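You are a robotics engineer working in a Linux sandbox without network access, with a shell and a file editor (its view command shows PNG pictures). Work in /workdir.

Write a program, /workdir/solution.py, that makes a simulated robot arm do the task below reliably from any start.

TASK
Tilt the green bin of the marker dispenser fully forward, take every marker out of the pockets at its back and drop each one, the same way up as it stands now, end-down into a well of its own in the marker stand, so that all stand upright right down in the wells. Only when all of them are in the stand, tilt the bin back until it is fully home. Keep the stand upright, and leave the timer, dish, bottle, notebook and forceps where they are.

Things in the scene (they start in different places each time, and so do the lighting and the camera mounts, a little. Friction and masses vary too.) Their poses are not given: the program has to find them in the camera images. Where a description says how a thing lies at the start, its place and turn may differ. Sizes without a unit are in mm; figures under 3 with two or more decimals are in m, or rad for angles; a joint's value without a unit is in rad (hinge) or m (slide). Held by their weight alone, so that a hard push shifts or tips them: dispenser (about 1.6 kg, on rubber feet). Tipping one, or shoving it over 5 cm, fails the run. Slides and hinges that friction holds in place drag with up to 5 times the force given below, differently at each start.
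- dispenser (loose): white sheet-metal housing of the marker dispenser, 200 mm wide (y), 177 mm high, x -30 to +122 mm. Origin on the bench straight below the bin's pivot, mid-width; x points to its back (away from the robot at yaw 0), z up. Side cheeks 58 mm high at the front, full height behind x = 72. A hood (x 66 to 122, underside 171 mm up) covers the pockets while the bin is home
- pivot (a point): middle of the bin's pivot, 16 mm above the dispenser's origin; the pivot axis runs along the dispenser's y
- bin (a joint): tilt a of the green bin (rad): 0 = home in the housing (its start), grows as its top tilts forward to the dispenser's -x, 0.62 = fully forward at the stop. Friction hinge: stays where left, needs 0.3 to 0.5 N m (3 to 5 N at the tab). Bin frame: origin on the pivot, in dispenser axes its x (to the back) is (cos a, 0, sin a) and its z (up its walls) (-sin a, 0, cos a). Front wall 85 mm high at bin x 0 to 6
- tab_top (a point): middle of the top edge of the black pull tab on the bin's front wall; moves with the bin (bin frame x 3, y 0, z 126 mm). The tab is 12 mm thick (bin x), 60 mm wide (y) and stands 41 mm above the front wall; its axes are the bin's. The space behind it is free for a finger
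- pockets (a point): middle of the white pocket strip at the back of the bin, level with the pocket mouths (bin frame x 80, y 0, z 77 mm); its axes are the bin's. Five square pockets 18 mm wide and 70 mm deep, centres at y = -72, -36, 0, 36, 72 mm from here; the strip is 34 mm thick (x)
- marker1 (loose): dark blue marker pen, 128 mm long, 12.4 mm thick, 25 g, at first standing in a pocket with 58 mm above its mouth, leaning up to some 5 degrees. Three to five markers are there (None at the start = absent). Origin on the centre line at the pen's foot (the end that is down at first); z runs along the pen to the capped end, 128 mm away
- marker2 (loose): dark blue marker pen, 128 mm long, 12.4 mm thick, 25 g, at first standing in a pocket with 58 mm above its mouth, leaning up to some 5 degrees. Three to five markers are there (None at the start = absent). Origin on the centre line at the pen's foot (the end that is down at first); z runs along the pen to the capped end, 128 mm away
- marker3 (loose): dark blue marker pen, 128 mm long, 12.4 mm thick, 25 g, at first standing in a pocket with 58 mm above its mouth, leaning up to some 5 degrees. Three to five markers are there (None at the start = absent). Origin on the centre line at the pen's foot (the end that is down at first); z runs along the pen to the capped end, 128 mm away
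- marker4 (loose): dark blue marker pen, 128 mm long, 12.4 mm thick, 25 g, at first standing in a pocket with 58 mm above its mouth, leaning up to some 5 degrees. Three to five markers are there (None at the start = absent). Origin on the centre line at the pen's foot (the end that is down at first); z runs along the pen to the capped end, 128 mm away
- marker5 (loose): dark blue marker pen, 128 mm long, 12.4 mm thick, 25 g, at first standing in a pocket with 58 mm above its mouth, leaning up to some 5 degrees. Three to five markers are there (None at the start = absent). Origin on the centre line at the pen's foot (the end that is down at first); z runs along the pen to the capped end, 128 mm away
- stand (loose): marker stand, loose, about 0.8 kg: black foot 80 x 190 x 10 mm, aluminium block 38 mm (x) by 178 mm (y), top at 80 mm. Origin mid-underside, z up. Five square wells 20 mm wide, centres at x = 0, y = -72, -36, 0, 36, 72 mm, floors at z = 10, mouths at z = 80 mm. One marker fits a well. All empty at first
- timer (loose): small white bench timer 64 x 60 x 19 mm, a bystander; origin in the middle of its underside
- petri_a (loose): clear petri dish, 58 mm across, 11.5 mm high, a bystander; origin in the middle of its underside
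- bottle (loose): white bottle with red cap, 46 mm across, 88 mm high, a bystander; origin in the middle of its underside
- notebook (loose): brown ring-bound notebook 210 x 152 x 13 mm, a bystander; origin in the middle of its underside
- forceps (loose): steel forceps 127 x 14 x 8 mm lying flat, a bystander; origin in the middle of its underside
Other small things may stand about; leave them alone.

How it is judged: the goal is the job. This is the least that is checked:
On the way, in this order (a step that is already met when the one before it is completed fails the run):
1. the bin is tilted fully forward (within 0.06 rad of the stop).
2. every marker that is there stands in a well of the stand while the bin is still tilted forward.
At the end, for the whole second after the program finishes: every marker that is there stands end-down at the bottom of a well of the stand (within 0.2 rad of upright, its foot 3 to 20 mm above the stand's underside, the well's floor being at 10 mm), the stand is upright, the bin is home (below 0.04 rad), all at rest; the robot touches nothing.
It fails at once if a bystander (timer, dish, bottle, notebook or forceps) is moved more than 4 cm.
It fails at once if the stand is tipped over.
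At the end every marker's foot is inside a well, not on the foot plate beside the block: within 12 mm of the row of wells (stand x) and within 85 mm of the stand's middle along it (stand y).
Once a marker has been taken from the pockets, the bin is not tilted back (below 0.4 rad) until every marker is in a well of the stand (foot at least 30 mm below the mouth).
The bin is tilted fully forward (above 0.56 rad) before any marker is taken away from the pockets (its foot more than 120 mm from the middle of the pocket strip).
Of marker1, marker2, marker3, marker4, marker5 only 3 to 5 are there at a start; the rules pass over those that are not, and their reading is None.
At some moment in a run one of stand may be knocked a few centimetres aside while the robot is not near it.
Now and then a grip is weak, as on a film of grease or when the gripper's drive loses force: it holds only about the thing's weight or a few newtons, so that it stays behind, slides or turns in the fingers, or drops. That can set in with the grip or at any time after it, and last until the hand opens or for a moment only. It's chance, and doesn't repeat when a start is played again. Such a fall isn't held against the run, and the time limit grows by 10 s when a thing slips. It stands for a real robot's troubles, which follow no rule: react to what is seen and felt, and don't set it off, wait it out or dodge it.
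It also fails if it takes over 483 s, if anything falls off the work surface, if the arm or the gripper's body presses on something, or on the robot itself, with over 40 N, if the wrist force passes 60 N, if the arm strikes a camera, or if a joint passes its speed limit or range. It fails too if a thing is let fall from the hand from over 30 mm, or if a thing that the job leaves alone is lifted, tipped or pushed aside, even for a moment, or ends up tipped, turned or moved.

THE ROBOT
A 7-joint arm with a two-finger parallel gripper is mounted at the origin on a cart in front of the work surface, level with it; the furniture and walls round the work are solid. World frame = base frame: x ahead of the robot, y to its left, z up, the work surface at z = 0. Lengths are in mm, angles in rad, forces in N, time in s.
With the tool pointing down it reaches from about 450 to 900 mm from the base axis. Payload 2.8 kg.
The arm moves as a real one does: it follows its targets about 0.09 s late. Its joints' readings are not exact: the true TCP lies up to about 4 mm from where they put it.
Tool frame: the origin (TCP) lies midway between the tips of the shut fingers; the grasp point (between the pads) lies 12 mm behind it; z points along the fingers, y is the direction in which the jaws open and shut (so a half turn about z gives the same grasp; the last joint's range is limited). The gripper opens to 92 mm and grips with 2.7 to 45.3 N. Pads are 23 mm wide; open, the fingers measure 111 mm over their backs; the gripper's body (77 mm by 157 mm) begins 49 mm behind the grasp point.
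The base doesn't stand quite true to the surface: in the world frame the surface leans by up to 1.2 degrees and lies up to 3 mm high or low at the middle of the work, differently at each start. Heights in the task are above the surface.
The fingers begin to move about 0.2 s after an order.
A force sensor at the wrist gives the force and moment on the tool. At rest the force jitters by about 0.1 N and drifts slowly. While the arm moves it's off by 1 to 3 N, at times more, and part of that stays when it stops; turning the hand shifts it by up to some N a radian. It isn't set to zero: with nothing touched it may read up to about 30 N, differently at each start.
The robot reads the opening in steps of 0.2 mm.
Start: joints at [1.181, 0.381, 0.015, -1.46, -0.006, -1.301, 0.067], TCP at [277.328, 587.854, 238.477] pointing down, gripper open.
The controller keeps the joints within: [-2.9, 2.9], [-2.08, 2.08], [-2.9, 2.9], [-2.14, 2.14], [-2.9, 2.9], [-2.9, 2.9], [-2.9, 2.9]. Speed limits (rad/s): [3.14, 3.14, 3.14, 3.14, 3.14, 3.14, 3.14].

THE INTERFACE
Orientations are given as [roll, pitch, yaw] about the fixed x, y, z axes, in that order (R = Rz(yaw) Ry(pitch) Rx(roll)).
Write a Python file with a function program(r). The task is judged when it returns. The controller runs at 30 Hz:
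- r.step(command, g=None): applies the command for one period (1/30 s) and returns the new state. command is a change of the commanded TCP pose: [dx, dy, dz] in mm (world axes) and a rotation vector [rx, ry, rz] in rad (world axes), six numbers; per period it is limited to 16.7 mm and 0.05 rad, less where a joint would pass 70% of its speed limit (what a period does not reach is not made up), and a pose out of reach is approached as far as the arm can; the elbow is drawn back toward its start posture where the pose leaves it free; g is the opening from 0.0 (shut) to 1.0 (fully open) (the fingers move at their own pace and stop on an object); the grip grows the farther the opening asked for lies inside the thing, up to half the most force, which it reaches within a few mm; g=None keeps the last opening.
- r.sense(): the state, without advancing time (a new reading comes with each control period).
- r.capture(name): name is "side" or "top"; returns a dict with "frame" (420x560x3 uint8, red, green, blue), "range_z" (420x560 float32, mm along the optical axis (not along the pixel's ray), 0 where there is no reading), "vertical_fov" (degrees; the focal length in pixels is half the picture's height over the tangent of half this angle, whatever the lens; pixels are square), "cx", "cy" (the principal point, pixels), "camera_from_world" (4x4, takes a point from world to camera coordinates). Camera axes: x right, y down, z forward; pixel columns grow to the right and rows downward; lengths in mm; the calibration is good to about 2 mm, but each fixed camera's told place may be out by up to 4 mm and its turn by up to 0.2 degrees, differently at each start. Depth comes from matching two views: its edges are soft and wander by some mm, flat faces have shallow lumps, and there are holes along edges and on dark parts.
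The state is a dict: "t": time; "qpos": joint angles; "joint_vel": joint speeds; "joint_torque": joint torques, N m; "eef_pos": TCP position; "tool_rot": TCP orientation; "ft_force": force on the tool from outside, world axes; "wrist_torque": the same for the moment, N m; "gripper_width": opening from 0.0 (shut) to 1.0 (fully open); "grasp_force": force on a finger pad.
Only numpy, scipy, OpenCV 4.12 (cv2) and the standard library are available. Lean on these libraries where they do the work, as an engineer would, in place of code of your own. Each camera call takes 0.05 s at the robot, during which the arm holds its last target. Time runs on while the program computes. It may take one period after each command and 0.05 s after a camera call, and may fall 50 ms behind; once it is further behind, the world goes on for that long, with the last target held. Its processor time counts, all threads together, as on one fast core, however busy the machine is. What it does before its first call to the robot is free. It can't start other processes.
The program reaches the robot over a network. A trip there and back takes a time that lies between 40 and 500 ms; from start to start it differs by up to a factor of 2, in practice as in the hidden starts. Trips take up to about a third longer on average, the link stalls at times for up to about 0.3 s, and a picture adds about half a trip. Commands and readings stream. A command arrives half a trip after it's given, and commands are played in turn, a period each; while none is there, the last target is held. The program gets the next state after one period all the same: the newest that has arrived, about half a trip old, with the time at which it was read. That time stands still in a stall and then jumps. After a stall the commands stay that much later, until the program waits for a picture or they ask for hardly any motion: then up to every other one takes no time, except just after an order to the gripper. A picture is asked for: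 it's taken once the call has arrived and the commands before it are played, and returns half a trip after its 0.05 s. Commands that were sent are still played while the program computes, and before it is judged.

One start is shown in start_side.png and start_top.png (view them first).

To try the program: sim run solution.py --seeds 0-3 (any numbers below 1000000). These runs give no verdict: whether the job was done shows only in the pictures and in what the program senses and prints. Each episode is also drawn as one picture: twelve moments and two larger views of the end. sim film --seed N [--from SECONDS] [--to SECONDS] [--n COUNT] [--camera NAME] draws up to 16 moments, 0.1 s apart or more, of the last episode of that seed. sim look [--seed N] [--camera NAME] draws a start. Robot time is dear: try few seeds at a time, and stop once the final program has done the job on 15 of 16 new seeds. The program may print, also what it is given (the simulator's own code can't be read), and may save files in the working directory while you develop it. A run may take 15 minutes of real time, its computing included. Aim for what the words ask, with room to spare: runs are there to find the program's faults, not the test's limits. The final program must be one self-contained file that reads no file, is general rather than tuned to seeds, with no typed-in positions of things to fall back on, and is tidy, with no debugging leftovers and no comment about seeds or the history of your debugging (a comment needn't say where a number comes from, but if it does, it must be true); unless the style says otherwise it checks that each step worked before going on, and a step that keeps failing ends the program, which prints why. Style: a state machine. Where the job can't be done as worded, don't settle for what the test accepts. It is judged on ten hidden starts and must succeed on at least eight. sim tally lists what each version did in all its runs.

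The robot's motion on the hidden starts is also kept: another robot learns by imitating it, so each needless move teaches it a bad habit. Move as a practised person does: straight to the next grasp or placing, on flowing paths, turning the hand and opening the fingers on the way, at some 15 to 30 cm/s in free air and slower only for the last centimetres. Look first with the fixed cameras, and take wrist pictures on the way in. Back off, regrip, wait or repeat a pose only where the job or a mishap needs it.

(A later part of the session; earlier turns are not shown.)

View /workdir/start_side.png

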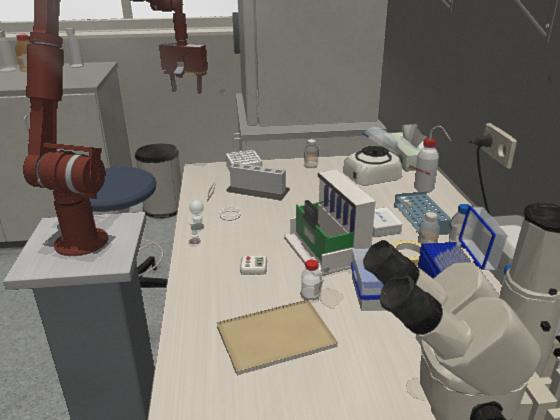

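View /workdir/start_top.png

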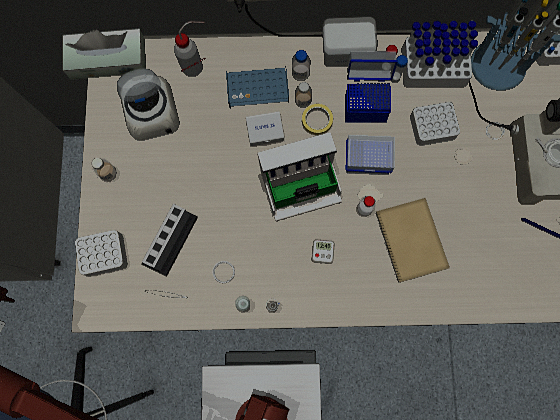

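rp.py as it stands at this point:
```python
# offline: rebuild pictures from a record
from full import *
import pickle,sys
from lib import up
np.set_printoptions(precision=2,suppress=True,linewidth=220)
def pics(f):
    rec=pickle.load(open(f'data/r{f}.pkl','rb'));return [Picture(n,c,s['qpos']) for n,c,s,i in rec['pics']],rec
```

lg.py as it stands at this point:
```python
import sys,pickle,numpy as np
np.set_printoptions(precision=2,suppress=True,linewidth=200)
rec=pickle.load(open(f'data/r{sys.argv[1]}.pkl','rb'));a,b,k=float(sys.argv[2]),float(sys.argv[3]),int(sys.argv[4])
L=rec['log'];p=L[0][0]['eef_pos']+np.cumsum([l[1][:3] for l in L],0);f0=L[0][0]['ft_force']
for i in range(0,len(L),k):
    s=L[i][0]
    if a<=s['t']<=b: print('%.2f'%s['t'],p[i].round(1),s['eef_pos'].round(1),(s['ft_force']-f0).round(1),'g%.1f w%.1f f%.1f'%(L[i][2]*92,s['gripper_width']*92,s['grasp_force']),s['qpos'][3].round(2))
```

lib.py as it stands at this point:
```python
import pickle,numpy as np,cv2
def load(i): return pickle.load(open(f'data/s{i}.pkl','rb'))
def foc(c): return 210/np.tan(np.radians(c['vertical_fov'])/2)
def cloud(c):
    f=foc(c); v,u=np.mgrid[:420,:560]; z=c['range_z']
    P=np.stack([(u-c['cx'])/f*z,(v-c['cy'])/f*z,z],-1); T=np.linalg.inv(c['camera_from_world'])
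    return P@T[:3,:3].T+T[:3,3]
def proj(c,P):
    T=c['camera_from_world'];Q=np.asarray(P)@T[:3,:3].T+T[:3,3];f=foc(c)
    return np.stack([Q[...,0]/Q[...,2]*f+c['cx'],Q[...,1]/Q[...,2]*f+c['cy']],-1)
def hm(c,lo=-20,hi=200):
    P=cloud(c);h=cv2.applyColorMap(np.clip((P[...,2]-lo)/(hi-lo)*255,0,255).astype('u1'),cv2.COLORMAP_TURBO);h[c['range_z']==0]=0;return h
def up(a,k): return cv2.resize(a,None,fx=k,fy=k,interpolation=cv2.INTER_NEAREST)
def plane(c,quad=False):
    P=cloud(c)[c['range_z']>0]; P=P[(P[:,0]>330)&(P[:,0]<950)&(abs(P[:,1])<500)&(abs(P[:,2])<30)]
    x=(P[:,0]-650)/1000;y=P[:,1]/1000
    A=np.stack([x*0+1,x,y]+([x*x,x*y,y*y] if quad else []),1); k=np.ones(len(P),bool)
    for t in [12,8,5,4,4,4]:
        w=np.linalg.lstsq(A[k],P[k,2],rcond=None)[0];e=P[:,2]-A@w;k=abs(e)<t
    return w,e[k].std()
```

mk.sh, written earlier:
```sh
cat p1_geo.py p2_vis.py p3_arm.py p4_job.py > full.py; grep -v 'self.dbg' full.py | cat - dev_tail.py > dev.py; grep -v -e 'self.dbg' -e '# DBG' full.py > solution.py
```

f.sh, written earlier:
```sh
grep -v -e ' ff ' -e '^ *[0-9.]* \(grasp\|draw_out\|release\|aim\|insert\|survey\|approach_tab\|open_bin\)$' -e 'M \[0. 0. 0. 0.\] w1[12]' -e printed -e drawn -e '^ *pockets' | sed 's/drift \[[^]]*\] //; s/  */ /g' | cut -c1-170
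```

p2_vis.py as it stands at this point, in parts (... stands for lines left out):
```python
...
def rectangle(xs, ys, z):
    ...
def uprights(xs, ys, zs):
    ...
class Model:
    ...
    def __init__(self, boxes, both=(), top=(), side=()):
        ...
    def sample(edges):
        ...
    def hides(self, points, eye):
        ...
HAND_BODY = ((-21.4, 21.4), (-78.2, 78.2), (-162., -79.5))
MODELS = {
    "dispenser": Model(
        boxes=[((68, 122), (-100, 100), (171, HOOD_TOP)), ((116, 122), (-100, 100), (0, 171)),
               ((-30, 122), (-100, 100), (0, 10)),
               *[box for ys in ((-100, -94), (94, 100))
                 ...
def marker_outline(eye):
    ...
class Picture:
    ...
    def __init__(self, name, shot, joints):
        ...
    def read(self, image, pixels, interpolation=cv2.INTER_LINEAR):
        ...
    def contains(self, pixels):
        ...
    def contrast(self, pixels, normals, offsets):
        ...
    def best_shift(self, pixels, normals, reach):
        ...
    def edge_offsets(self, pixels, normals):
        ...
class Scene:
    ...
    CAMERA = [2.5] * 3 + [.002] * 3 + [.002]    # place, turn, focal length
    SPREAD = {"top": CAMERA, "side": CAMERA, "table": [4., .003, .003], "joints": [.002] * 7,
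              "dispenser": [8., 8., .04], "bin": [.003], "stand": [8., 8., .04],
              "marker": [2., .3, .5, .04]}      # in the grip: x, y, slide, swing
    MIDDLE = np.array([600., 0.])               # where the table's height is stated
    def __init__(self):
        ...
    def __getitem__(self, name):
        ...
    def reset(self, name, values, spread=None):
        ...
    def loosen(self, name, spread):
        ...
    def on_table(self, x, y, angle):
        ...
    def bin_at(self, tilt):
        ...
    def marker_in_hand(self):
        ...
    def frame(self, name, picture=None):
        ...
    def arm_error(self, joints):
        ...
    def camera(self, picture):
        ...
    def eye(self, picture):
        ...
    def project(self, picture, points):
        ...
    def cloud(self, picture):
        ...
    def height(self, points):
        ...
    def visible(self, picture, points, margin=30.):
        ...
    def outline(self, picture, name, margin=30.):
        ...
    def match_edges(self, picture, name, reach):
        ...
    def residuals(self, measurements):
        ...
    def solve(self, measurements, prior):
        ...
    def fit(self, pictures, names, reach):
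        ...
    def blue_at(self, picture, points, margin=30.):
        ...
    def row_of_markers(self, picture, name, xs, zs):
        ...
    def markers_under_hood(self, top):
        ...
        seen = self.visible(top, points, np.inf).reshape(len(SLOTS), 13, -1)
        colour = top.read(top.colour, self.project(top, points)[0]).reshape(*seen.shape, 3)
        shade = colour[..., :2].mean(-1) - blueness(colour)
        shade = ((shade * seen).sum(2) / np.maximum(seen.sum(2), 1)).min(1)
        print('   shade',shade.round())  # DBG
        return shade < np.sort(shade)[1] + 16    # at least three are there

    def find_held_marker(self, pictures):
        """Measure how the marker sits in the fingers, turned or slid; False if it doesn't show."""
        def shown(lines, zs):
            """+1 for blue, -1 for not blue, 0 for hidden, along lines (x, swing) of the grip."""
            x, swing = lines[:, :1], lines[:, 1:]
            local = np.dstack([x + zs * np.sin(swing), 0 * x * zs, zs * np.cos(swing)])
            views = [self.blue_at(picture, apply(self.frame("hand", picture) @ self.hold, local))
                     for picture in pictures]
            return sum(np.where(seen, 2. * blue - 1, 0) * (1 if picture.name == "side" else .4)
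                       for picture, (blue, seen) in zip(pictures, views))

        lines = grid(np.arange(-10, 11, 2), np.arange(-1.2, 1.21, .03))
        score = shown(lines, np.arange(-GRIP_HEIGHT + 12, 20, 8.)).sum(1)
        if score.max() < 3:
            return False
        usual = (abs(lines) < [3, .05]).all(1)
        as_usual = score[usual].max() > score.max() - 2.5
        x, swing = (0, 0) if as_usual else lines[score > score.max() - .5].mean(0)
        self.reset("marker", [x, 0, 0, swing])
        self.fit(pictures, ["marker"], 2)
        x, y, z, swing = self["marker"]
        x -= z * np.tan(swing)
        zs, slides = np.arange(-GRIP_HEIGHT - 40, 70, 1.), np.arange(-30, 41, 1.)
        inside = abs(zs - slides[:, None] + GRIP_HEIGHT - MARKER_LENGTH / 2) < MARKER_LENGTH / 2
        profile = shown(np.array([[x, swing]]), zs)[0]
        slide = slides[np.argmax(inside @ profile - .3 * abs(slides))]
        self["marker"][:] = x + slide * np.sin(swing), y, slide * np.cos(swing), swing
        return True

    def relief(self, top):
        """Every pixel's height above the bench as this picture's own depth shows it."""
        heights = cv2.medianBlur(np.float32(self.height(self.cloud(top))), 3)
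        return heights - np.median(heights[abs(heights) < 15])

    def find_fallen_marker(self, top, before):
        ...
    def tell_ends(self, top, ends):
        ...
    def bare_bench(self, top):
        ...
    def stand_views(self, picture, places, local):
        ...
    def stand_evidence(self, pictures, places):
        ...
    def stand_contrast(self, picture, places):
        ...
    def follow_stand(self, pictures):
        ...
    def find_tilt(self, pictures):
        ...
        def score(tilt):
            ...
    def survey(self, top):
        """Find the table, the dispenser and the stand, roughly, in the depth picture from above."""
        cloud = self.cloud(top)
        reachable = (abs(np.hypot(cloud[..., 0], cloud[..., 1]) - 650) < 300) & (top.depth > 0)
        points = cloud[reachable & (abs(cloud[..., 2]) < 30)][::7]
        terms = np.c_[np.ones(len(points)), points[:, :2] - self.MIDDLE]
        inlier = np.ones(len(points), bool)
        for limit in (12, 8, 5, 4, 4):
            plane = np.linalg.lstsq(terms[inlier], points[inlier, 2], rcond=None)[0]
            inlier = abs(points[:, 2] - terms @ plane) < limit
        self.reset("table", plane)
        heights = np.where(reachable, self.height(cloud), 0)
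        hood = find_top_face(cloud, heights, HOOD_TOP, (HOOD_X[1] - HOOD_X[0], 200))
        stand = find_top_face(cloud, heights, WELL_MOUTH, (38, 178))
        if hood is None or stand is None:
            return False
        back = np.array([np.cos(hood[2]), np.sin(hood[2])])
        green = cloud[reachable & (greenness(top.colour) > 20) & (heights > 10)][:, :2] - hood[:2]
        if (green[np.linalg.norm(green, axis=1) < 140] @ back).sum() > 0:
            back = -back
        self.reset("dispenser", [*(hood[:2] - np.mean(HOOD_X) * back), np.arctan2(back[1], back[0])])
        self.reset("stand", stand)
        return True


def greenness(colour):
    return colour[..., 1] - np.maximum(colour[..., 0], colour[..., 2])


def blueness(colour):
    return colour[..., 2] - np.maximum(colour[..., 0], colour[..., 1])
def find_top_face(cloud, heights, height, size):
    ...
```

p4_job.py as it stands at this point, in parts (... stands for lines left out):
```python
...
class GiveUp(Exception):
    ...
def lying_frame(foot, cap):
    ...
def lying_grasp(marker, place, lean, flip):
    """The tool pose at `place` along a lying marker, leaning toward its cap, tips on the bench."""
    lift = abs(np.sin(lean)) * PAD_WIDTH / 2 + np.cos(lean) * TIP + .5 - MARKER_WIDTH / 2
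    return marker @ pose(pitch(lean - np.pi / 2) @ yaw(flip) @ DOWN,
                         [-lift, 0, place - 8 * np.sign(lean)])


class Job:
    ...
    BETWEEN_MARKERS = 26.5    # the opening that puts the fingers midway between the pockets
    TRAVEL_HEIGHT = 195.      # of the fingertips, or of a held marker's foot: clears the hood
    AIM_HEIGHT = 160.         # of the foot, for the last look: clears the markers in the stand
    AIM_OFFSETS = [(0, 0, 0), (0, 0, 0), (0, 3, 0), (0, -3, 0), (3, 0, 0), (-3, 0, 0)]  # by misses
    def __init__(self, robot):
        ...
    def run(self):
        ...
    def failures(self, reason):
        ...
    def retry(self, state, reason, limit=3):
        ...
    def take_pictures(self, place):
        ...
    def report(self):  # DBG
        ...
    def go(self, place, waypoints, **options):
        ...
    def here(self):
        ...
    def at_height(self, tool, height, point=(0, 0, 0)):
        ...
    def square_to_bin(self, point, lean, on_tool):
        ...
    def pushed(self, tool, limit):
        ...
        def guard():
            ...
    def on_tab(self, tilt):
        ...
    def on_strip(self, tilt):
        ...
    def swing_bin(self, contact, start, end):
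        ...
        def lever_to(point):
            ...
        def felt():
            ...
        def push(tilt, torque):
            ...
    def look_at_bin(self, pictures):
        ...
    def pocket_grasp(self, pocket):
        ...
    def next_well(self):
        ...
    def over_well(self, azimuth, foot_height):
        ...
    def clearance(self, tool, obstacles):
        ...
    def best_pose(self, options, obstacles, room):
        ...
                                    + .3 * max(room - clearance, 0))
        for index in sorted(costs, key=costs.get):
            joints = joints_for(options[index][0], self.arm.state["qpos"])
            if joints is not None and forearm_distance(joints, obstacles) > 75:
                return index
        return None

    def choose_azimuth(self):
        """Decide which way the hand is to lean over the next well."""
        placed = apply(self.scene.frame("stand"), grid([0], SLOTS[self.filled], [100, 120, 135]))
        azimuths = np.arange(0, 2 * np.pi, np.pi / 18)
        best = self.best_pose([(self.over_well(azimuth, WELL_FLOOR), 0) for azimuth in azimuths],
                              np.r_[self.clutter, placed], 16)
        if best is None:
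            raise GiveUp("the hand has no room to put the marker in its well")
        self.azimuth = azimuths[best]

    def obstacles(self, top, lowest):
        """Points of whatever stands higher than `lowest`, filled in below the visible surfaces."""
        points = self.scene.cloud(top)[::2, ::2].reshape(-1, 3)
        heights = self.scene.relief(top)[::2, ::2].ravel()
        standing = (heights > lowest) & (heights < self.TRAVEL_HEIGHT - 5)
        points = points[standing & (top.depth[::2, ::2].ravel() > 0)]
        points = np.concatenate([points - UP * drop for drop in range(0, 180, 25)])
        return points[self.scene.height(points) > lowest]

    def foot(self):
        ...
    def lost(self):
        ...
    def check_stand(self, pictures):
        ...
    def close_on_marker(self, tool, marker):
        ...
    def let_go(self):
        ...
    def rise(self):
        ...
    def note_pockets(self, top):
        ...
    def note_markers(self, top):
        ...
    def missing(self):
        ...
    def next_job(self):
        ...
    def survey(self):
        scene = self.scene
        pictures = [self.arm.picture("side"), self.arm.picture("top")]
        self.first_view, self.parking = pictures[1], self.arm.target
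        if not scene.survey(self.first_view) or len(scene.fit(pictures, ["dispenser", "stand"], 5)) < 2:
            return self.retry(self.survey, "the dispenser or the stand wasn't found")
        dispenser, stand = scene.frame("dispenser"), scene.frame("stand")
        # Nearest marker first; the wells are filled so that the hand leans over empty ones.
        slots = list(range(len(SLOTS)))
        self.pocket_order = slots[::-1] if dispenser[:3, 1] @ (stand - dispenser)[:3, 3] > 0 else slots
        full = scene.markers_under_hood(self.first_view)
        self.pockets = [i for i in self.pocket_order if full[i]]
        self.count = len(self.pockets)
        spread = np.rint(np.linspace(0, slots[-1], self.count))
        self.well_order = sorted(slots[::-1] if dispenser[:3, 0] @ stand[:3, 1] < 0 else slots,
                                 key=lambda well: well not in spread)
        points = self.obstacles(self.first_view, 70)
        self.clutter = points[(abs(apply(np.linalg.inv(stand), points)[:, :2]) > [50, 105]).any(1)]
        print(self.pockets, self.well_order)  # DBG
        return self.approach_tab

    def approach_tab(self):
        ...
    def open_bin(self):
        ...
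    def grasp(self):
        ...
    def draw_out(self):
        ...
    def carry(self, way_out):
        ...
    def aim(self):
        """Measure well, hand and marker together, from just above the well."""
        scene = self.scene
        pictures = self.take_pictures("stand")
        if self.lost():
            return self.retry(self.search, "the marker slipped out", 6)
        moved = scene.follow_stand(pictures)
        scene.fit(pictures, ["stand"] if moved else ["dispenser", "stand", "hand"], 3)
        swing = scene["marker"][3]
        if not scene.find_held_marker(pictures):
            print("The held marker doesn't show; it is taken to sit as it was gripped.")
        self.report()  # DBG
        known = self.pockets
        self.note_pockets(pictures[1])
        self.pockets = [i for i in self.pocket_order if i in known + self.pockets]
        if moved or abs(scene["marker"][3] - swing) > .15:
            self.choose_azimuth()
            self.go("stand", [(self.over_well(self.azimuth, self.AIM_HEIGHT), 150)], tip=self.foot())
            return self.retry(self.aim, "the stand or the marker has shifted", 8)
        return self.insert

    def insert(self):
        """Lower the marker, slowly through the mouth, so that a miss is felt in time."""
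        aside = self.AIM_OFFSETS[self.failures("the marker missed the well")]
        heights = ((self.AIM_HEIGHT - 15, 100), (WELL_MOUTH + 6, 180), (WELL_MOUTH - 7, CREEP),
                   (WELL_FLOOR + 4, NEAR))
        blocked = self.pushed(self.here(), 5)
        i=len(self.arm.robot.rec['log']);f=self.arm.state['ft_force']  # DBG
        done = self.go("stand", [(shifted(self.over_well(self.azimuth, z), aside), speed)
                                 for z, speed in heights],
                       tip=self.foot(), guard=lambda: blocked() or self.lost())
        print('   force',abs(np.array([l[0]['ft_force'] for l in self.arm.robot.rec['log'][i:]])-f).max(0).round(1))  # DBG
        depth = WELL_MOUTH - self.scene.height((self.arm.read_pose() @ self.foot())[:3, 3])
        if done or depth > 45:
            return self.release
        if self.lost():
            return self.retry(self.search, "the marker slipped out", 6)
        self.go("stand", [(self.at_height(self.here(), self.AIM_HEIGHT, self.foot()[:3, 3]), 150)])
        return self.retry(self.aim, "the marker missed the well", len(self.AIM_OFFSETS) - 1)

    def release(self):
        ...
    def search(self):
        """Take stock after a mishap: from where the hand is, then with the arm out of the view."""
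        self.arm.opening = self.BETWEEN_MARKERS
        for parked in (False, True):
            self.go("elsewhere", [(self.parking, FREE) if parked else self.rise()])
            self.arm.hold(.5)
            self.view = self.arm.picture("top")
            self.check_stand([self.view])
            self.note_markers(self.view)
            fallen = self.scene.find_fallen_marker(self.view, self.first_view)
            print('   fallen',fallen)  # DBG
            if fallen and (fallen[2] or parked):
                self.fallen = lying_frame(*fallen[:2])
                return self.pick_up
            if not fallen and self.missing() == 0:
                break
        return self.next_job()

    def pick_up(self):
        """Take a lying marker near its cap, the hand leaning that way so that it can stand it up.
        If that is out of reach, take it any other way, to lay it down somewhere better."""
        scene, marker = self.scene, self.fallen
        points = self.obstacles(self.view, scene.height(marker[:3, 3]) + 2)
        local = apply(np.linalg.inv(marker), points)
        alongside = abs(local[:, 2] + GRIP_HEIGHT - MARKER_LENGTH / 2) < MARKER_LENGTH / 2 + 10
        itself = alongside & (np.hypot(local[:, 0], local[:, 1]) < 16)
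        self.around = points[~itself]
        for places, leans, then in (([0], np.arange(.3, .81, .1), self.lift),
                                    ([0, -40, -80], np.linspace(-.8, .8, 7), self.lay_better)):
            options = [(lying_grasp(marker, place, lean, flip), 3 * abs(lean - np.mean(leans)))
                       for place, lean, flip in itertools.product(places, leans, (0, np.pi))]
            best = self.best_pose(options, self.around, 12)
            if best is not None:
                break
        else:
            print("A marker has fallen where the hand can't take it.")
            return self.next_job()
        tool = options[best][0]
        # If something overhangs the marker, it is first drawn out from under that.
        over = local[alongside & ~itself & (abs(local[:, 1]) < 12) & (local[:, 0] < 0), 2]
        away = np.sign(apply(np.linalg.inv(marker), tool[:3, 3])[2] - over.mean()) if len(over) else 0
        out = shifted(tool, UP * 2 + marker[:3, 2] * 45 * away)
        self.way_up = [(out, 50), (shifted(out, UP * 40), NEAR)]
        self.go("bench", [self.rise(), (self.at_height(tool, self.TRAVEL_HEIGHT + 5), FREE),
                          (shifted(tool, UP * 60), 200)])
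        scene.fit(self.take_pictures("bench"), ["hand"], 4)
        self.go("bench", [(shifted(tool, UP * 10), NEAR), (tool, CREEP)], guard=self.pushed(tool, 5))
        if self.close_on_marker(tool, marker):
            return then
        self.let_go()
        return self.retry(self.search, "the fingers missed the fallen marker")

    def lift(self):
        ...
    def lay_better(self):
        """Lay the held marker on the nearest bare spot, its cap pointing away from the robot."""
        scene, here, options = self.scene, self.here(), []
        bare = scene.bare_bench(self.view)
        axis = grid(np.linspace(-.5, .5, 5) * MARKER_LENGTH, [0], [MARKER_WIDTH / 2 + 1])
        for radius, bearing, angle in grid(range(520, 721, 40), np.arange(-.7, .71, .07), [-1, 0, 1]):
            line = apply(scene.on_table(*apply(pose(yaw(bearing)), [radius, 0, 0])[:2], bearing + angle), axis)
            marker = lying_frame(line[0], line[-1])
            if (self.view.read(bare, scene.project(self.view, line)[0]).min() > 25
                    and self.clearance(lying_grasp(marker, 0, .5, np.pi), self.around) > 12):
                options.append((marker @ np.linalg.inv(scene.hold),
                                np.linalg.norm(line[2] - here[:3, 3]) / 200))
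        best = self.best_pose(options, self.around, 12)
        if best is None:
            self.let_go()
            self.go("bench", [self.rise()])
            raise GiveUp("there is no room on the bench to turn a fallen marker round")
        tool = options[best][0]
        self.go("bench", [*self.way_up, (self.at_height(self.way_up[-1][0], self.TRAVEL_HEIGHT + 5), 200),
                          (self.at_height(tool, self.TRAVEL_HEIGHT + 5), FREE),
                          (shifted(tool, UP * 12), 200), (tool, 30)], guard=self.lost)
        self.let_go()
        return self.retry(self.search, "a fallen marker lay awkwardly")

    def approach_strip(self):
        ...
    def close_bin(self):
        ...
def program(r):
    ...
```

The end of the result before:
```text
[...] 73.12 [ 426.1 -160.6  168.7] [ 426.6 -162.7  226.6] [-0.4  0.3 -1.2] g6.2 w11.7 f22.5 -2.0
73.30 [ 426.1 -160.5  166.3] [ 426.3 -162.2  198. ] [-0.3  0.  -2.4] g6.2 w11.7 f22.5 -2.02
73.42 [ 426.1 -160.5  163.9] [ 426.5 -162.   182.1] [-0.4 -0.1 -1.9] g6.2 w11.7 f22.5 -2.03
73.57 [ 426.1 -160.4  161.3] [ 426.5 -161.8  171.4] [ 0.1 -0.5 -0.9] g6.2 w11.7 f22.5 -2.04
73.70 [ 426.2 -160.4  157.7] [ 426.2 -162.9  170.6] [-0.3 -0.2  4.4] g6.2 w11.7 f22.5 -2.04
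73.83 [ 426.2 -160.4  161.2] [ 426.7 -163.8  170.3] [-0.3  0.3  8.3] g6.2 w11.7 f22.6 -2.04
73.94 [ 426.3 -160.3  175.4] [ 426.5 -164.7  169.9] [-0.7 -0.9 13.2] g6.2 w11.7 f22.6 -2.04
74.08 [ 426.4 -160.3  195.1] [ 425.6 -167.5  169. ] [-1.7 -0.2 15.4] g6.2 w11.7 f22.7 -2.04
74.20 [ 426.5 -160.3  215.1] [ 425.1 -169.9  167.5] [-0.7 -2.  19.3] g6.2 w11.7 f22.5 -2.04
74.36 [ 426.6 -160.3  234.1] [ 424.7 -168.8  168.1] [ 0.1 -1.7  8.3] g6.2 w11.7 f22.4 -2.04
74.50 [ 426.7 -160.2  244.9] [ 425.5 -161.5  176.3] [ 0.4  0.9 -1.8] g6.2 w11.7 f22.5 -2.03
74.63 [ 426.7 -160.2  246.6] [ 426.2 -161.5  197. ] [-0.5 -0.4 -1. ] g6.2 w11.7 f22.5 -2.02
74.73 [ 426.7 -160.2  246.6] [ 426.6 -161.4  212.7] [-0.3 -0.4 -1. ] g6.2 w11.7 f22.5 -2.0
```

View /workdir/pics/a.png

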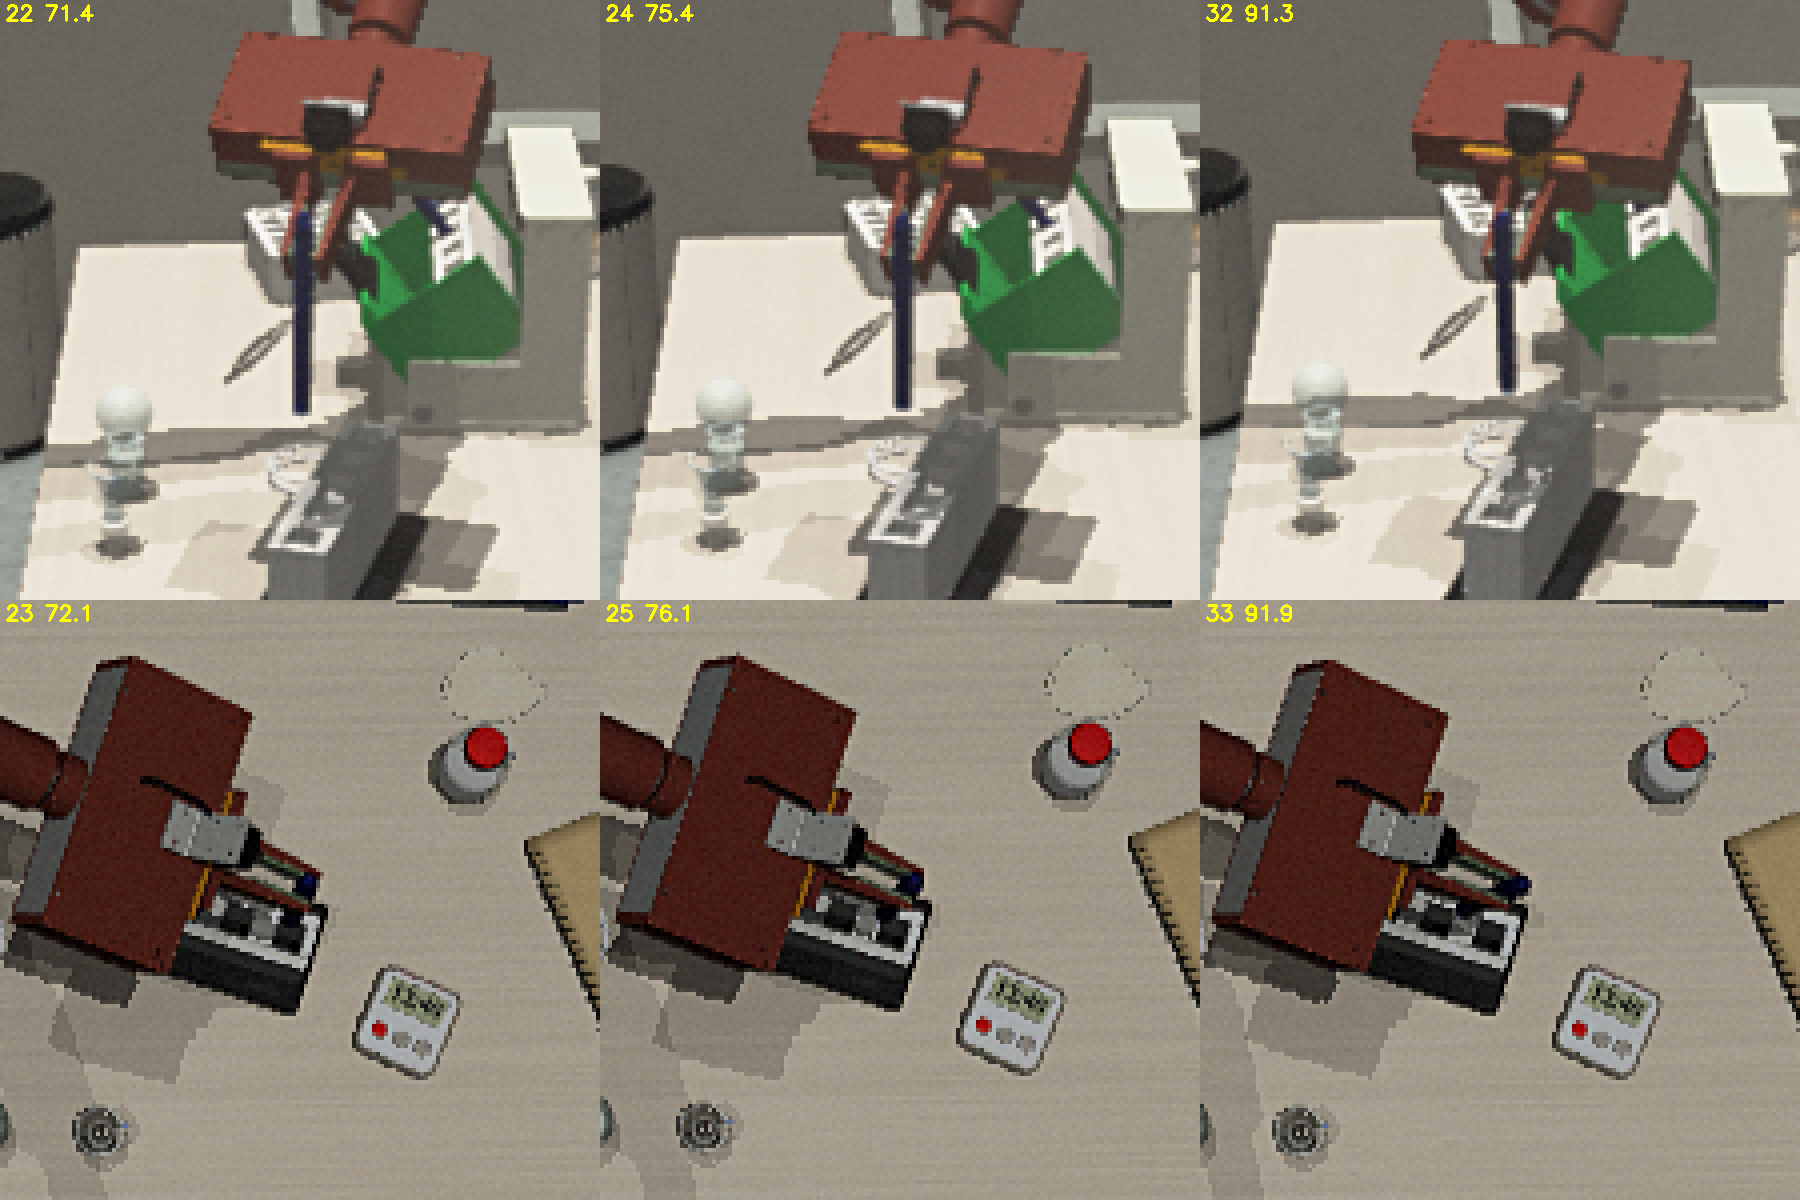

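```bash
cd /workdir; cat > t12.py <<'E'
from rp import *
P,rec=pics(2397);sc=Scene();sc.survey(P[1]);sc.fit(P[:2],['dispenser','stand'],5);sc.fit(P[2:4],['dispenser','hand'],5);sc.reset('bin',[.61]);sc.follow_stand(P[8:9]);sc.fit(P[8:9],['stand'],3)
for k in (8,13,18,21):
    s0=sc.state.copy();c0=sc.covariance.copy();sc.loosen('dispenser',[8,8,.05]);sc.fit([P[k]],['dispenser'],4);print(k,sc['dispenser']);sc.state=s0;sc.covariance=c0
sc.loosen('dispenser',[2,2,.014])
for k in (22,24,26):
  sc.loosen('dispenser',[1,1,.007]);sc.fit(P[k:k+2],['dispenser','stand','hand'],3);print(sc['dispenser'])
ims=[]
for p in P[26:28]:
    k=6;im=up(np.uint8(p.colour[...,::-1]),k).copy()
    for q,n,e,f,px,pts,nr in sc.dbg:
        if q is p:
            for a in px: cv2.circle(im,tuple(np.int32((a+.5)*k)),1,(0,0,255),-1)
            for a in f: cv2.circle(im,tuple(np.int32((a+.5)*k)),1,(0,255,255),-1)
    u,v=np.int32(sc.project(p,apply(sc.frame('dispenser'),[50,0,90]))[0]*k);ims.append(im[v-400:v+400,u-400:u+400])
cv2.imwrite('pics/a.png',np.hstack(ims))
E
python3 t12.py
```

View /workdir/pics/a.png

```text
   KNOCK [451.78 -94.45   2.82]
8 [515.34 215.85  -0.01]
13 [515.15 225.5   -0.03]
18 [515.32 228.45  -0.06]
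21 [515.66 223.65  -0.01]
[525.19 216.66   0.04]
[527.35 218.21   0.02]
[528.34 219.22   0.01]
```

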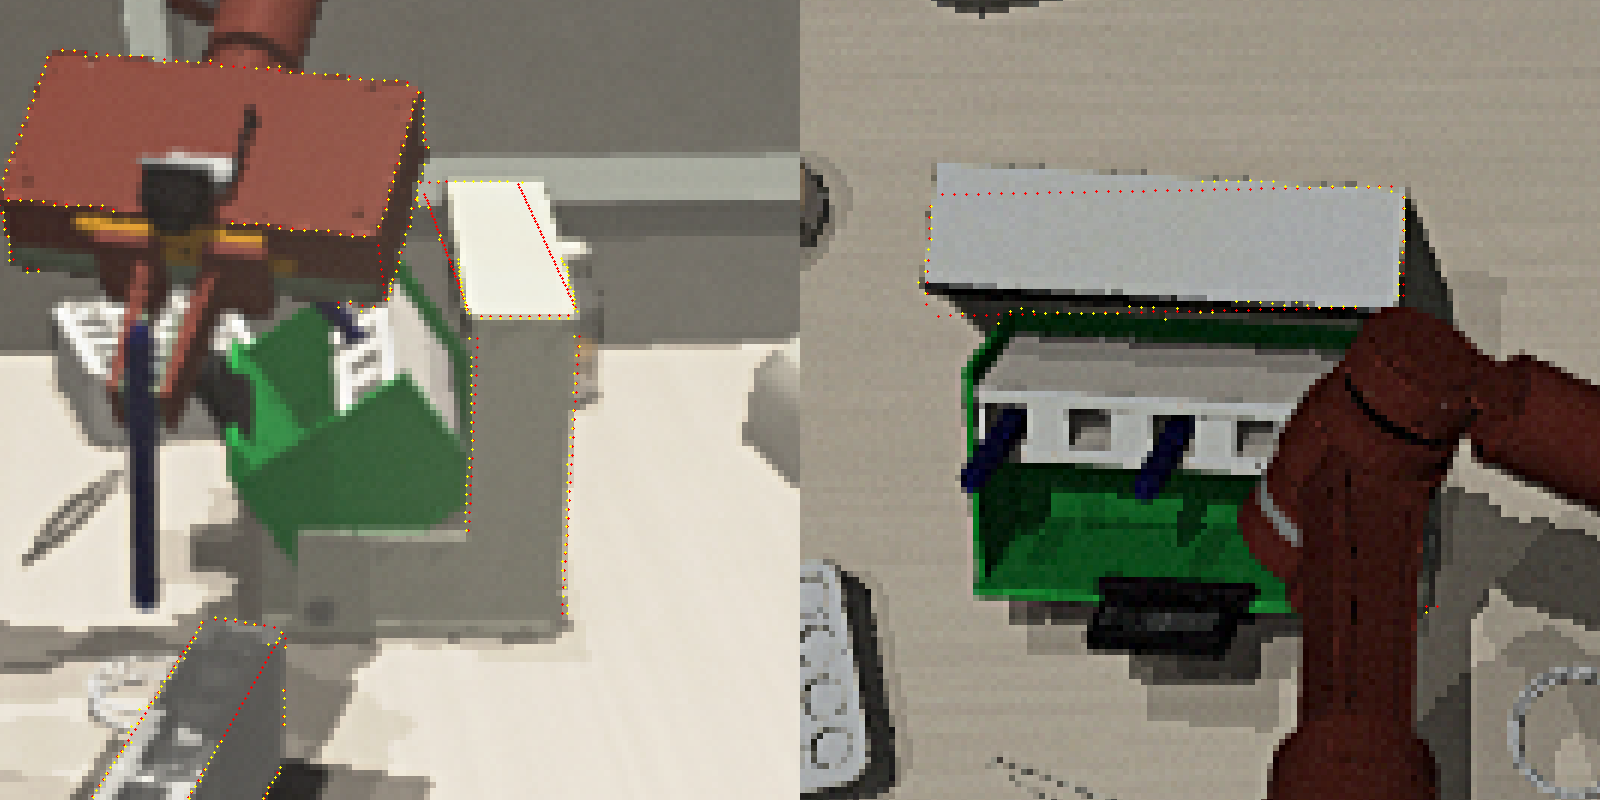

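```bash
cd /workdir; python3 lg.py 2397 28.5 34.5 6 | cut -c1-100; python3 - <<'E'
def sub(s,a,b,n=1):
    assert a in s,a
    return s.replace(a,b,n)
def between(s,a,b,new):
    i=s.index(a);j=s.index(b,i);return s[:i]+new+s[j:]
s=open('p2_vis.py').read()
s=between(s,"        heights = np.where(reachable, self.height(cloud), 0)","def greenness",'''        stand = find_top_face(cloud, self.relief(top) * reachable, WELL_MOUTH, (38, 178))
        if stand is not None:
            self.reset("stand", stand)
        return stand is not None and self.find_dispenser(top)

    def find_dispenser(self, top):
        """Place the dispenser roughly, by its hood; the green bin shows which side is the front."""
        cloud, heights = self.cloud(top), self.relief(top)
        hood = find_top_face(cloud, heights, HOOD_TOP, (HOOD_X[1] - HOOD_X[0], 200))
        if hood is None:
            return False
        green = cloud[(greenness(top.colour) > 20) & (abs(heights - 80) < 70)][:, :2] - hood[:2]
        green = green[np.linalg.norm(green, axis=1) < 160]
        angle = hood[2] + np.pi * ((green @ yaw(hood[2])[:2, 0]).sum() > 0)
        self.reset("dispenser", [*(hood[:2] - np.mean(HOOD_X) * yaw(angle)[:2, 0]), angle])
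        return len(green) > 50


''')
s=sub(s,'''    def find_held_marker(self, pictures):
        """Measure how the marker sits in the fingers, turned or slid; False if it doesn't show."""
''','''    def find_held_marker(self, pictures, others):
        """Measure how the marker sits in the fingers, turned or slid; False if it doesn't show.
        Blue near the points `others` may be another marker and counts neither way."""
        def view(picture, local):
            points = apply(self.frame("hand", picture) @ self.hold, local)
            blue, seen = self.blue_at(picture, points)
            taken = np.zeros(picture.depth.shape, np.uint8)
            for centre in self.project(picture, others)[0]:
                cv2.circle(taken, np.rint(centre).astype(int).tolist(), 5, 1, -1)
            doubtful = picture.read(taken, self.project(picture, points)[0], cv2.INTER_NEAREST) > 0
            weight = 1. if picture.name == "side" else .4
            return weight * seen * np.where(blue, ~doubtful, -1)

''')
s=between(s,"            views = [self.blue_at","        lines = grid(np.arange(-10","            return sum(view(picture, local) for picture in pictures)\n\n")
open('p2_vis.py','w').write(s)

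s=open('p4_job.py').read()
s=between(s,"    def choose_azimuth","    def obstacles",'''    def other_markers(self):
        """Points along the markers that stand in pockets and in wells."""
        return np.r_[apply(self.scene.frame("bin"),
                           grid([POCKET_X - 3], SLOTS[self.pockets], np.linspace(80, 131, 6))),
                     apply(self.scene.frame("stand"), grid([0], SLOTS[self.filled], np.linspace(83, 134, 6)))]

    def choose_azimuth(self):
        """Decide which way the hand is to lean over the next well. A marker can swing about the
        jaws' axis, so that axis should point at the side camera, which then sees the swing."""
        azimuths = np.arange(0, 2 * np.pi, np.pi / 18)
        tools = [self.over_well(azimuth, WELL_FLOOR) for azimuth in azimuths]
        sight = unit((tools[0][:3, 3] - self.side_eye) * [1, 1, 0])
        best = self.best_pose([(tool, 2.5 * (1 - abs(tool[:3, 1] @ sight))) for tool in tools],
                              np.r_[self.clutter, self.other_markers()], 16)
        if best is None:
            raise GiveUp("the hand has no room to put the marker in its well")
        self.azimuth = azimuths[best]

''')
s=between(s,"        heights = self.scene.relief(top)[::2","        points = np.concatenate([points - UP",'''        heights = self.scene.relief(top)
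        arm = ndimage.binary_dilation((heights > self.TRAVEL_HEIGHT + 20) & (top.depth > 0), iterations=4)
        points = points[((heights > lowest) & ~arm & (top.depth > 0))[::2, ::2].ravel()]
''')
s=sub(s,"scene.find_held_marker(pictures)","scene.find_held_marker(pictures, self.other_markers())")
s=sub(s,"        dispenser, stand = scene.frame(\"dispenser\"), scene.frame(\"stand\")\n","        self.side_eye = scene.eye(pictures[0])\n        dispenser, stand = scene.frame(\"dispenser\"), scene.frame(\"stand\")\n")
s=sub(s,'''                   (WELL_FLOOR + 4, NEAR))
''','''                   (WELL_FLOOR + 4, NEAR),
                   # A marker that seems to have slid down is lowered until the floor is felt.
                   (WELL_FLOOR + 4 + min(self.scene["marker"][2] + 6, 0), CREEP))
''')
s=sub(s,'''            self.check_stand([self.view])
''','''            if parked and self.scene.find_dispenser(self.view):
                self.scene.fit([self.view], ["dispenser"], 5)
            self.check_stand([self.view])
''')
s=sub(s,"        self.around = points[~itself]\n",'''        self.around = points[~itself]
        # If something overhangs the marker, it is first drawn out from under that.
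        over = local[alongside & ~itself & (abs(local[:, 1]) < 12) & (local[:, 0] < 0), 2]
        away = np.sign(MARKER_LENGTH / 2 - GRIP_HEIGHT - over.mean()) if len(over) > 5 else 0
        slide = marker[:3, 2] * 35 * away
''')
s=sub(s,"best = self.best_pose(options, self.around, 12)\n            if best is not None","best = self.best_pose(options, np.r_[self.around, self.around - slide], 15)\n            if best is not None")
s=between(s,"        # If something overhangs the marker, it is first drawn out from under that.\n        over = local[alongside & ~itself & (abs(local[:, 1]) < 12) & (local[:, 0] < 0), 2]\n        away = np.sign(apply","        self.way_up =","        out = shifted(tool, UP * 2 + slide)\n")
s=between(s,"        for radius, bearing, angle in grid","        best = self.best_pose(options, self.around, 12)\n        if best is None:\n            self.let_go",'''        for radius, bearing, angle in grid(range(500, 761, 40), np.arange(-.9, .91, .07), range(-3, 4)):
            x, y, _ = yaw(bearing)[:, 0] * radius
            line = apply(scene.on_table(x, y, bearing + angle * .6), axis)
            if self.view.read(bare, scene.project(self.view, line)[0]).min() < 22:
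                continue
            marker = lying_frame(line[0], line[-1])
            regrasp = lying_grasp(marker, 0, .5, np.pi)
            if wrist_span(regrasp) > WRIST_SPAN[0] + 15 and self.clearance(regrasp, self.around) > 15:
                options.append((marker @ np.linalg.inv(scene.hold),
                                np.linalg.norm(line[2] - here[:3, 3]) / 200))
''')
s=sub(s,"its cap pointing away from the robot.","turned so that its cap is in reach.")
open('p4_job.py','w').write(s)
E
sh mk.sh; cat > t13.py <<'E'
from rp import *
import time
# replay the held-marker measurement that went wrong, with the stand's markers masked
P,rec=pics(2400);sc=Scene();sc.survey(P[1]);sc.fit(P[:2],['dispenser','stand'],5);sc.fit(P[2:4],['dispenser','hand'],5);sc.reset('bin',[.61]);sc.follow_stand(P[15:16]);sc.fit(P[15:16],['stand'],3)
class R:
    def sense(s): return rec['pics'][0][2]
j=Job(R());j.scene=sc
for k,fl,pk in((20,[0],[0]),(23,[0,2],[])):
    t,m=j.pocket_grasp(0);sc.hold=np.linalg.inv(t)@m;sc.reset('marker',[0,0,0,0]);sc.fit(P[k:k+2],['dispenser','stand','hand'],3);j.filled=fl;j.pockets=pk
    print(sc.find_held_marker(P[k:k+2],j.other_markers()),sc['marker'])
j.filled=[];print(j.other_markers().shape,sc.find_held_marker(P[7:9],j.other_markers()))
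E
python3 t13.py; cat dev.py inj1.py > devi.py; sim run devi.py --seeds 9 | sh f.sh;  sim run devi.py --seeds 11-12 | sh f.sh
```

```text
28.56 [385.4  79.9  52.3] [386.   78.3  66. ] [ 0.1 -0.6 -0.4] g26.5 w26.5 f0.0 -1.94
28.75 [385.3  80.3  34.4] [386.1  78.3  66. ] [ 0.1 -0.7 -0.3] g26.5 w26.5 f0.0 -1.94
28.96 [385.2  80.6  18.2] [386.2  78.5  61.3] [ 0.1 -0.9  0.1] g26.5 w26.5 f0.0 -1.95
29.14 [385.2  80.7  11.8] [385.9  78.8  46.6] [-0.2 -0.4 -0.2] g26.5 w26.5 f0.0 -1.95
29.36 [385.2  80.7   8.2] [385.8  79.1  27.2] [ 0.1 -0.4  0.1] g26.5 w26.5 f0.0 -1.96
29.56 [385.2  80.7   5.5] [385.7  79.4  15.1] [ 0.2 -0.6 -0.5] g26.5 w26.5 f0.0 -1.96
29.77 [385.2  80.7   5.1] [385.9  79.5  10.5] [-0.1 -0.7 -0.4] g6.2 w26.5 f0.0 -1.97
29.96 [385.2  80.7   5.1] [385.8  79.4   7.7] [0.4 0.3 6.6] g6.2 w26.5 f3.5 -1.97
31.16 [385.4  80.8   5.1] [384.9  79.8   7.6] [-1.   1.4 11.2] g6.2 w11.4 f22.9 -1.97
31.36 [390.   84.1   5.5] [384.9  79.8   7.6] [-0.9  1.3 11. ] g6.2 w11.4 f22.9 -1.97
31.52 [398.1  89.9   6.1] [384.9  79.8   7.6] [-0.9  1.1 11.2] g6.2 w11.4 f22.9 -1.97
31.77 [406.2  95.6   6.7] [385.   79.8   7.7] [-1.7 -0.2 11.6] g6.2 w11.4 f23.1 -1.96
31.97 [414.3 101.4   7.3] [385.7  80.    7.8] [-10.5  -3.5  13. ] g6.2 w11.2 f26.7 -1.95
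32.14 [420.8 106.1  11.4] [391.7  82.    8. ] [-9.7 -4.3 10.4] g6.2 w11.2 f27.7 -1.94
32.33 [421.9 106.8  27.2] [399.7  86.2   8.3] [-12.1  -6.7   9. ] g6.2 w11.2 f25.9 -1.92
32.57 [422.  106.8  47.3] [410.9  93.9   8.6] [-8.  -5.3  2.6] g6.2 w11.2 f24.1 -1.89
32.72 [422.  106.9  81.9] [417.7 102.   11.7] [-2.8 -2.  -0.6] g6.2 w11.2 f22.6 -1.87
32.97 [422.2 106.9 121.9] [422.1 105.8  34.6] [ 0.5  0.4 -1. ] g6.2 w11.2 f22.6 -1.86
33.17 [422.3 107.  161.9] [422.3 105.9  61.2] [ 0.4 -0.3 -1.5] g6.2 w11.2 f22.6 -1.85
33.37 [428.3 101.9 194.3] [422.6 106.7  99.8] [ 0.8 -1.  -1.5] g6.2 w11.2 f22.6 -1.82
33.56 [455.2  78.8 199.6] [422.6 106.9 136.8] [ 0.4 -0.5 -1.5] g6.2 w11.2 f22.6 -1.8
33.77 [486.4  52.1 199.6] [423.5 106.1 177.5] [-0.2 -0.2 -0.5] g6.2 w11.2 f22.6 -1.76
33.94 [517.5  25.4 199.5] [435.3  96.1 198. ] [-0.5  1.1 -1. ] g6.2 w11.2 f22.6 -1.74
34.13 [548.6  -1.3 199.5] [462.4  72.3 201.8] [-0.9 -0.3  0.6] g6.2 w11.2 f22.6 -1.73
34.37 [579.7 -28.  199.4] [500.6  41.9 202.6] [-0.1 -0.3 -0.9] g6.2 w11.2 f22.6 -1.73
   KNOCK [602.96 244.67   2.94]
True [-0.02  0.03  0.   -0.02]
True [ 0.99  0.01 -1.   -0.01]
(0, 3) False
seed 9: ran (6.24 s, 0.18 s of it while the program computed)
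 peaks (forces smoothed over 0.04 s; joint_speed as a share of its limit): {'wrist_N': 0.27, 'joint_speed': 0.0}
 At 1.0 s the dispenser or the stand wasn't found.
 At 2.3 s the dispenser or the stand wasn't found.
 At 3.4 s the dispenser or the stand wasn't found.
 Stopped: again and again the dispenser or the stand wasn't found.
 saved data/r2590.pkl
1 run
seed 11: ran (5.52 s, 0.29 s of it while the program computed)
 peaks (forces smoothed over 0.04 s; joint_speed as a share of its limit): {'wrist_N': 0.01, 'joint_speed': 0.0}
 At 0.8 s the dispenser or the stand wasn't found.
 At 1.9 s the dispenser or the stand wasn't found.
 At 3.0 s the dispenser or the stand wasn't found.
 Stopped: again and again the dispenser or the stand wasn't found.
 saved data/r2607.pkl
seed 12: ran (6.92 s, 0.27 s of it while the program computed)
 peaks (forces smoothed over 0.04 s; joint_speed as a share of its limit): {'wrist_N': 0.01, 'joint_speed': 0.0}
 At 1.1 s the dispenser or the stand wasn't found.
 At 2.5 s the dispenser or the stand wasn't found.
 At 4.0 s the dispenser or the stand wasn't found.
 Stopped: again and again the dispenser or the stand wasn't found.
 saved data/r2608.pkl
2 run
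```

```bash
cd /workdir; cat > t14.py <<'E'
from rp import *
import glob
from lib import load
S=[[Picture(n,load(i)[n][0],load(i)['s']['qpos']) for n in('side','top')] for i in range(8)]+[pics(f)[0][:2] for f in(2400,2590,2458,2607,2608)]
for P in S:
    sc=Scene();ok=sc.survey(P[1]);print(ok,sc['dispenser'],sc['stand'],end=' ')
    if ok: sc.fit(P,['dispenser','stand'],5);print(sc['dispenser'],sc['stand'],end='');sc.markers_under_hood(P[1])
    else: print()
E
python3 t14.py; grep -n "def survey" -A32 p2_vis.py
```

```text
False [0. 0. 0.] [506.82 250.69   1.47] 
False [0. 0. 0.] [ 671.45 -141.24    1.79] 
False [0. 0. 0.] [507.92 145.08   1.6 ] 
False [0. 0. 0.] [623.47 -66.37   2.39] 
False [0. 0. 0.] [569.79 318.84   2.52] 
False [0. 0. 0.] [640.31 -81.31   1.51] 
False [0. 0. 0.] [642.03 177.91   2.58] 
False [0. 0. 0.] [ 508.05 -109.74    2.8 ] 
False [0. 0. 0.] [582.21 205.14   2.94] 
False [0. 0. 0.] [643.18 -54.61   2.2 ] 
False [0. 0. 0.] [516.46 173.17   1.99] 
False [0. 0. 0.] [ 445.01 -139.31    2.88] 
False [0. 0. 0.] [ 503.63 -115.38    3.13] 
480:    def survey(self, top):
481-        """Find the table, the dispenser and the stand, roughly, in the depth picture from above."""
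482-        cloud = self.cloud(top)
483-        reachable = (abs(np.hypot(cloud[..., 0], cloud[..., 1]) - 650) < 300) & (top.depth > 0)
484-        points = cloud[reachable & (abs(cloud[..., 2]) < 30)][::7]
485-        terms = np.c_[np.ones(len(points)), points[:, :2] - self.MIDDLE]
486-        inlier = np.ones(len(points), bool)
487-        for limit in (12, 8, 5, 4, 4):
488-            plane = np.linalg.lstsq(terms[inlier], points[inlier, 2], rcond=None)[0]
489-            inlier = abs(points[:, 2] - terms @ plane) < limit
490-        self.reset("table", plane)
491-        stand = find_top_face(cloud, self.relief(top) * reachable, WELL_MOUTH, (38, 178))
492-        if stand is not None:
493-            self.reset("stand", stand)
494-        return stand is not None and self.find_dispenser(top)
495-
496-    def find_dispenser(self, top):
497-        """Place the dispenser roughly, by its hood; the green bin shows which side is the front."""
498-        cloud, heights = self.cloud(top), self.relief(top)
499-        hood = find_top_face(cloud, heights, HOOD_TOP, (HOOD_X[1] - HOOD_X[0], 200))
500-        if hood is None:
501-            return False
502-        green = cloud[(greenness(top.colour) > 20) & (abs(heights - 80) < 70)][:, :2] - hood[:2]
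503-        green = green[np.linalg.norm(green, axis=1) < 160]
504-        angle = hood[2] + np.pi * ((green @ yaw(hood[2])[:2, 0]).sum() > 0)
505-        self.reset("dispenser", [*(hood[:2] - np.mean(HOOD_X) * yaw(angle)[:2, 0]), angle])
506-        return len(green) > 50
507-
508-
509-def greenness(colour):
510-    return colour[..., 1] - np.maximum(colour[..., 0], colour[..., 2])
511-
512-
```

```bash
cd /workdir; python3 - <<'E'
s=open('p2_vis.py').read()
a='''        """Every pixel's height above the bench as this picture's own depth shows it."""
        heights = cv2.medianBlur(np.float32(self.height(self.cloud(top))), 3)
        return heights - np.median(heights[abs(heights) < 15])
'''
assert a in s
s=s.replace(a,'''        """Every pixel's height above the bench as this picture's own depth shows it; 0 if none."""
        known = top.depth > 0
        heights = cv2.medianBlur(np.float32(self.height(self.cloud(top)) * known), 3)
        return (heights - np.median(heights[known & (abs(heights) < 15)])) * known
''')
open('p2_vis.py','w').write(s)
s=open('p4_job.py').read()
s=s.replace("(heights > self.TRAVEL_HEIGHT + 20) & (top.depth > 0), iterations","heights > self.TRAVEL_HEIGHT + 20, iterations").replace("((heights > lowest) & ~arm & (top.depth > 0))","((heights > lowest) & ~arm)")
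s=s.replace("np.cos(lean) * TIP + .5 - MARKER","np.cos(lean) * TIP + 1.2 - MARKER").replace("UP * 2 + slide","UP * 4 + slide")
open('p4_job.py','w').write(s)
E
sh mk.sh; python3 t14.py && cat dev.py inj1.py > devi.py
```

```text
True [505.6  -51.75   5.88] [504.24 247.97   1.48] [504.06 -50.91   5.89] [503.31 250.95   1.47]   shade [ 58. -11.  -8.  -9.  57.]
True [524.98 121.48   0.2 ] [ 670.39 -140.88    1.82] [525.42 122.24   0.18] [ 671.4  -143.25    1.83]   shade [-7. -9. 62. -8. -8.]
True [ 497.9  -147.66    6.01] [506.84 143.76   1.61] [ 500.15 -146.79    6.01] [505.19 145.45   1.6 ]   shade [-5. 46. 45. -6. -9.]
True [489.38 146.72   0.16] [622.93 -67.56   2.37] [493.63 150.59   0.16] [625.87 -64.38   2.41]   shade [-8. 53. -8. -8. -7.]
True [570.11  16.67   5.87] [568.68 319.59   2.51] [572.08  17.74   5.87] [569.29 321.51   2.51]   shade [-8. -9. -7. -8. 42.]
True [598.28 133.59   6.16] [640.24 -80.65   1.53] [596.86 136.92   6.17] [640.16 -78.45   1.47]   shade [-4. -2. -3. -5. -3.]
True [582.68 -93.95   6.23] [640.9  178.63   2.58] [582.76 -92.43   6.22] [643.27 181.99   2.58]   shade [20. 53. 21. 54. 22.]
True [515.05 213.69   6.27] [ 506.98 -109.3     2.81] [516.65 217.34   6.27] [ 506.25 -107.74    2.81]   shade [-4. 36. -3. 35. -3.]
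True [494.52 -74.48   5.93] [581.14 205.42   2.94] [494.45 -79.41   5.96] [582.49 207.9    2.95]   shade [-4. -6. -5. 50. 47.]
True [581.43 188.8    5.97] [640.5  -55.34   2.24] [577.48 189.93   5.99] [639.5  -54.66   2.22]   shade [-6. -7. 41. -7. -6.]
True [580.   -76.42   6.16] [516.59 172.88   1.99] [579.69 -73.59   6.14] [517.44 173.91   1.99]   shade [ 9. 10. 89. 18. 93.]
True [537.52  95.52   0.03] [ 443.14 -141.06    2.88] [541.7   96.93   0.05] [ 448.65 -139.25    2.89]   shade [-10. -10.  -8.  -8.  -8.]
True [484.76 188.53   0.08] [ 505.   -115.12    0.04] [484.93 189.97   0.06] [ 504.83 -113.02    0.02]   shade [-6. -5. -5. -4. -4.]
```

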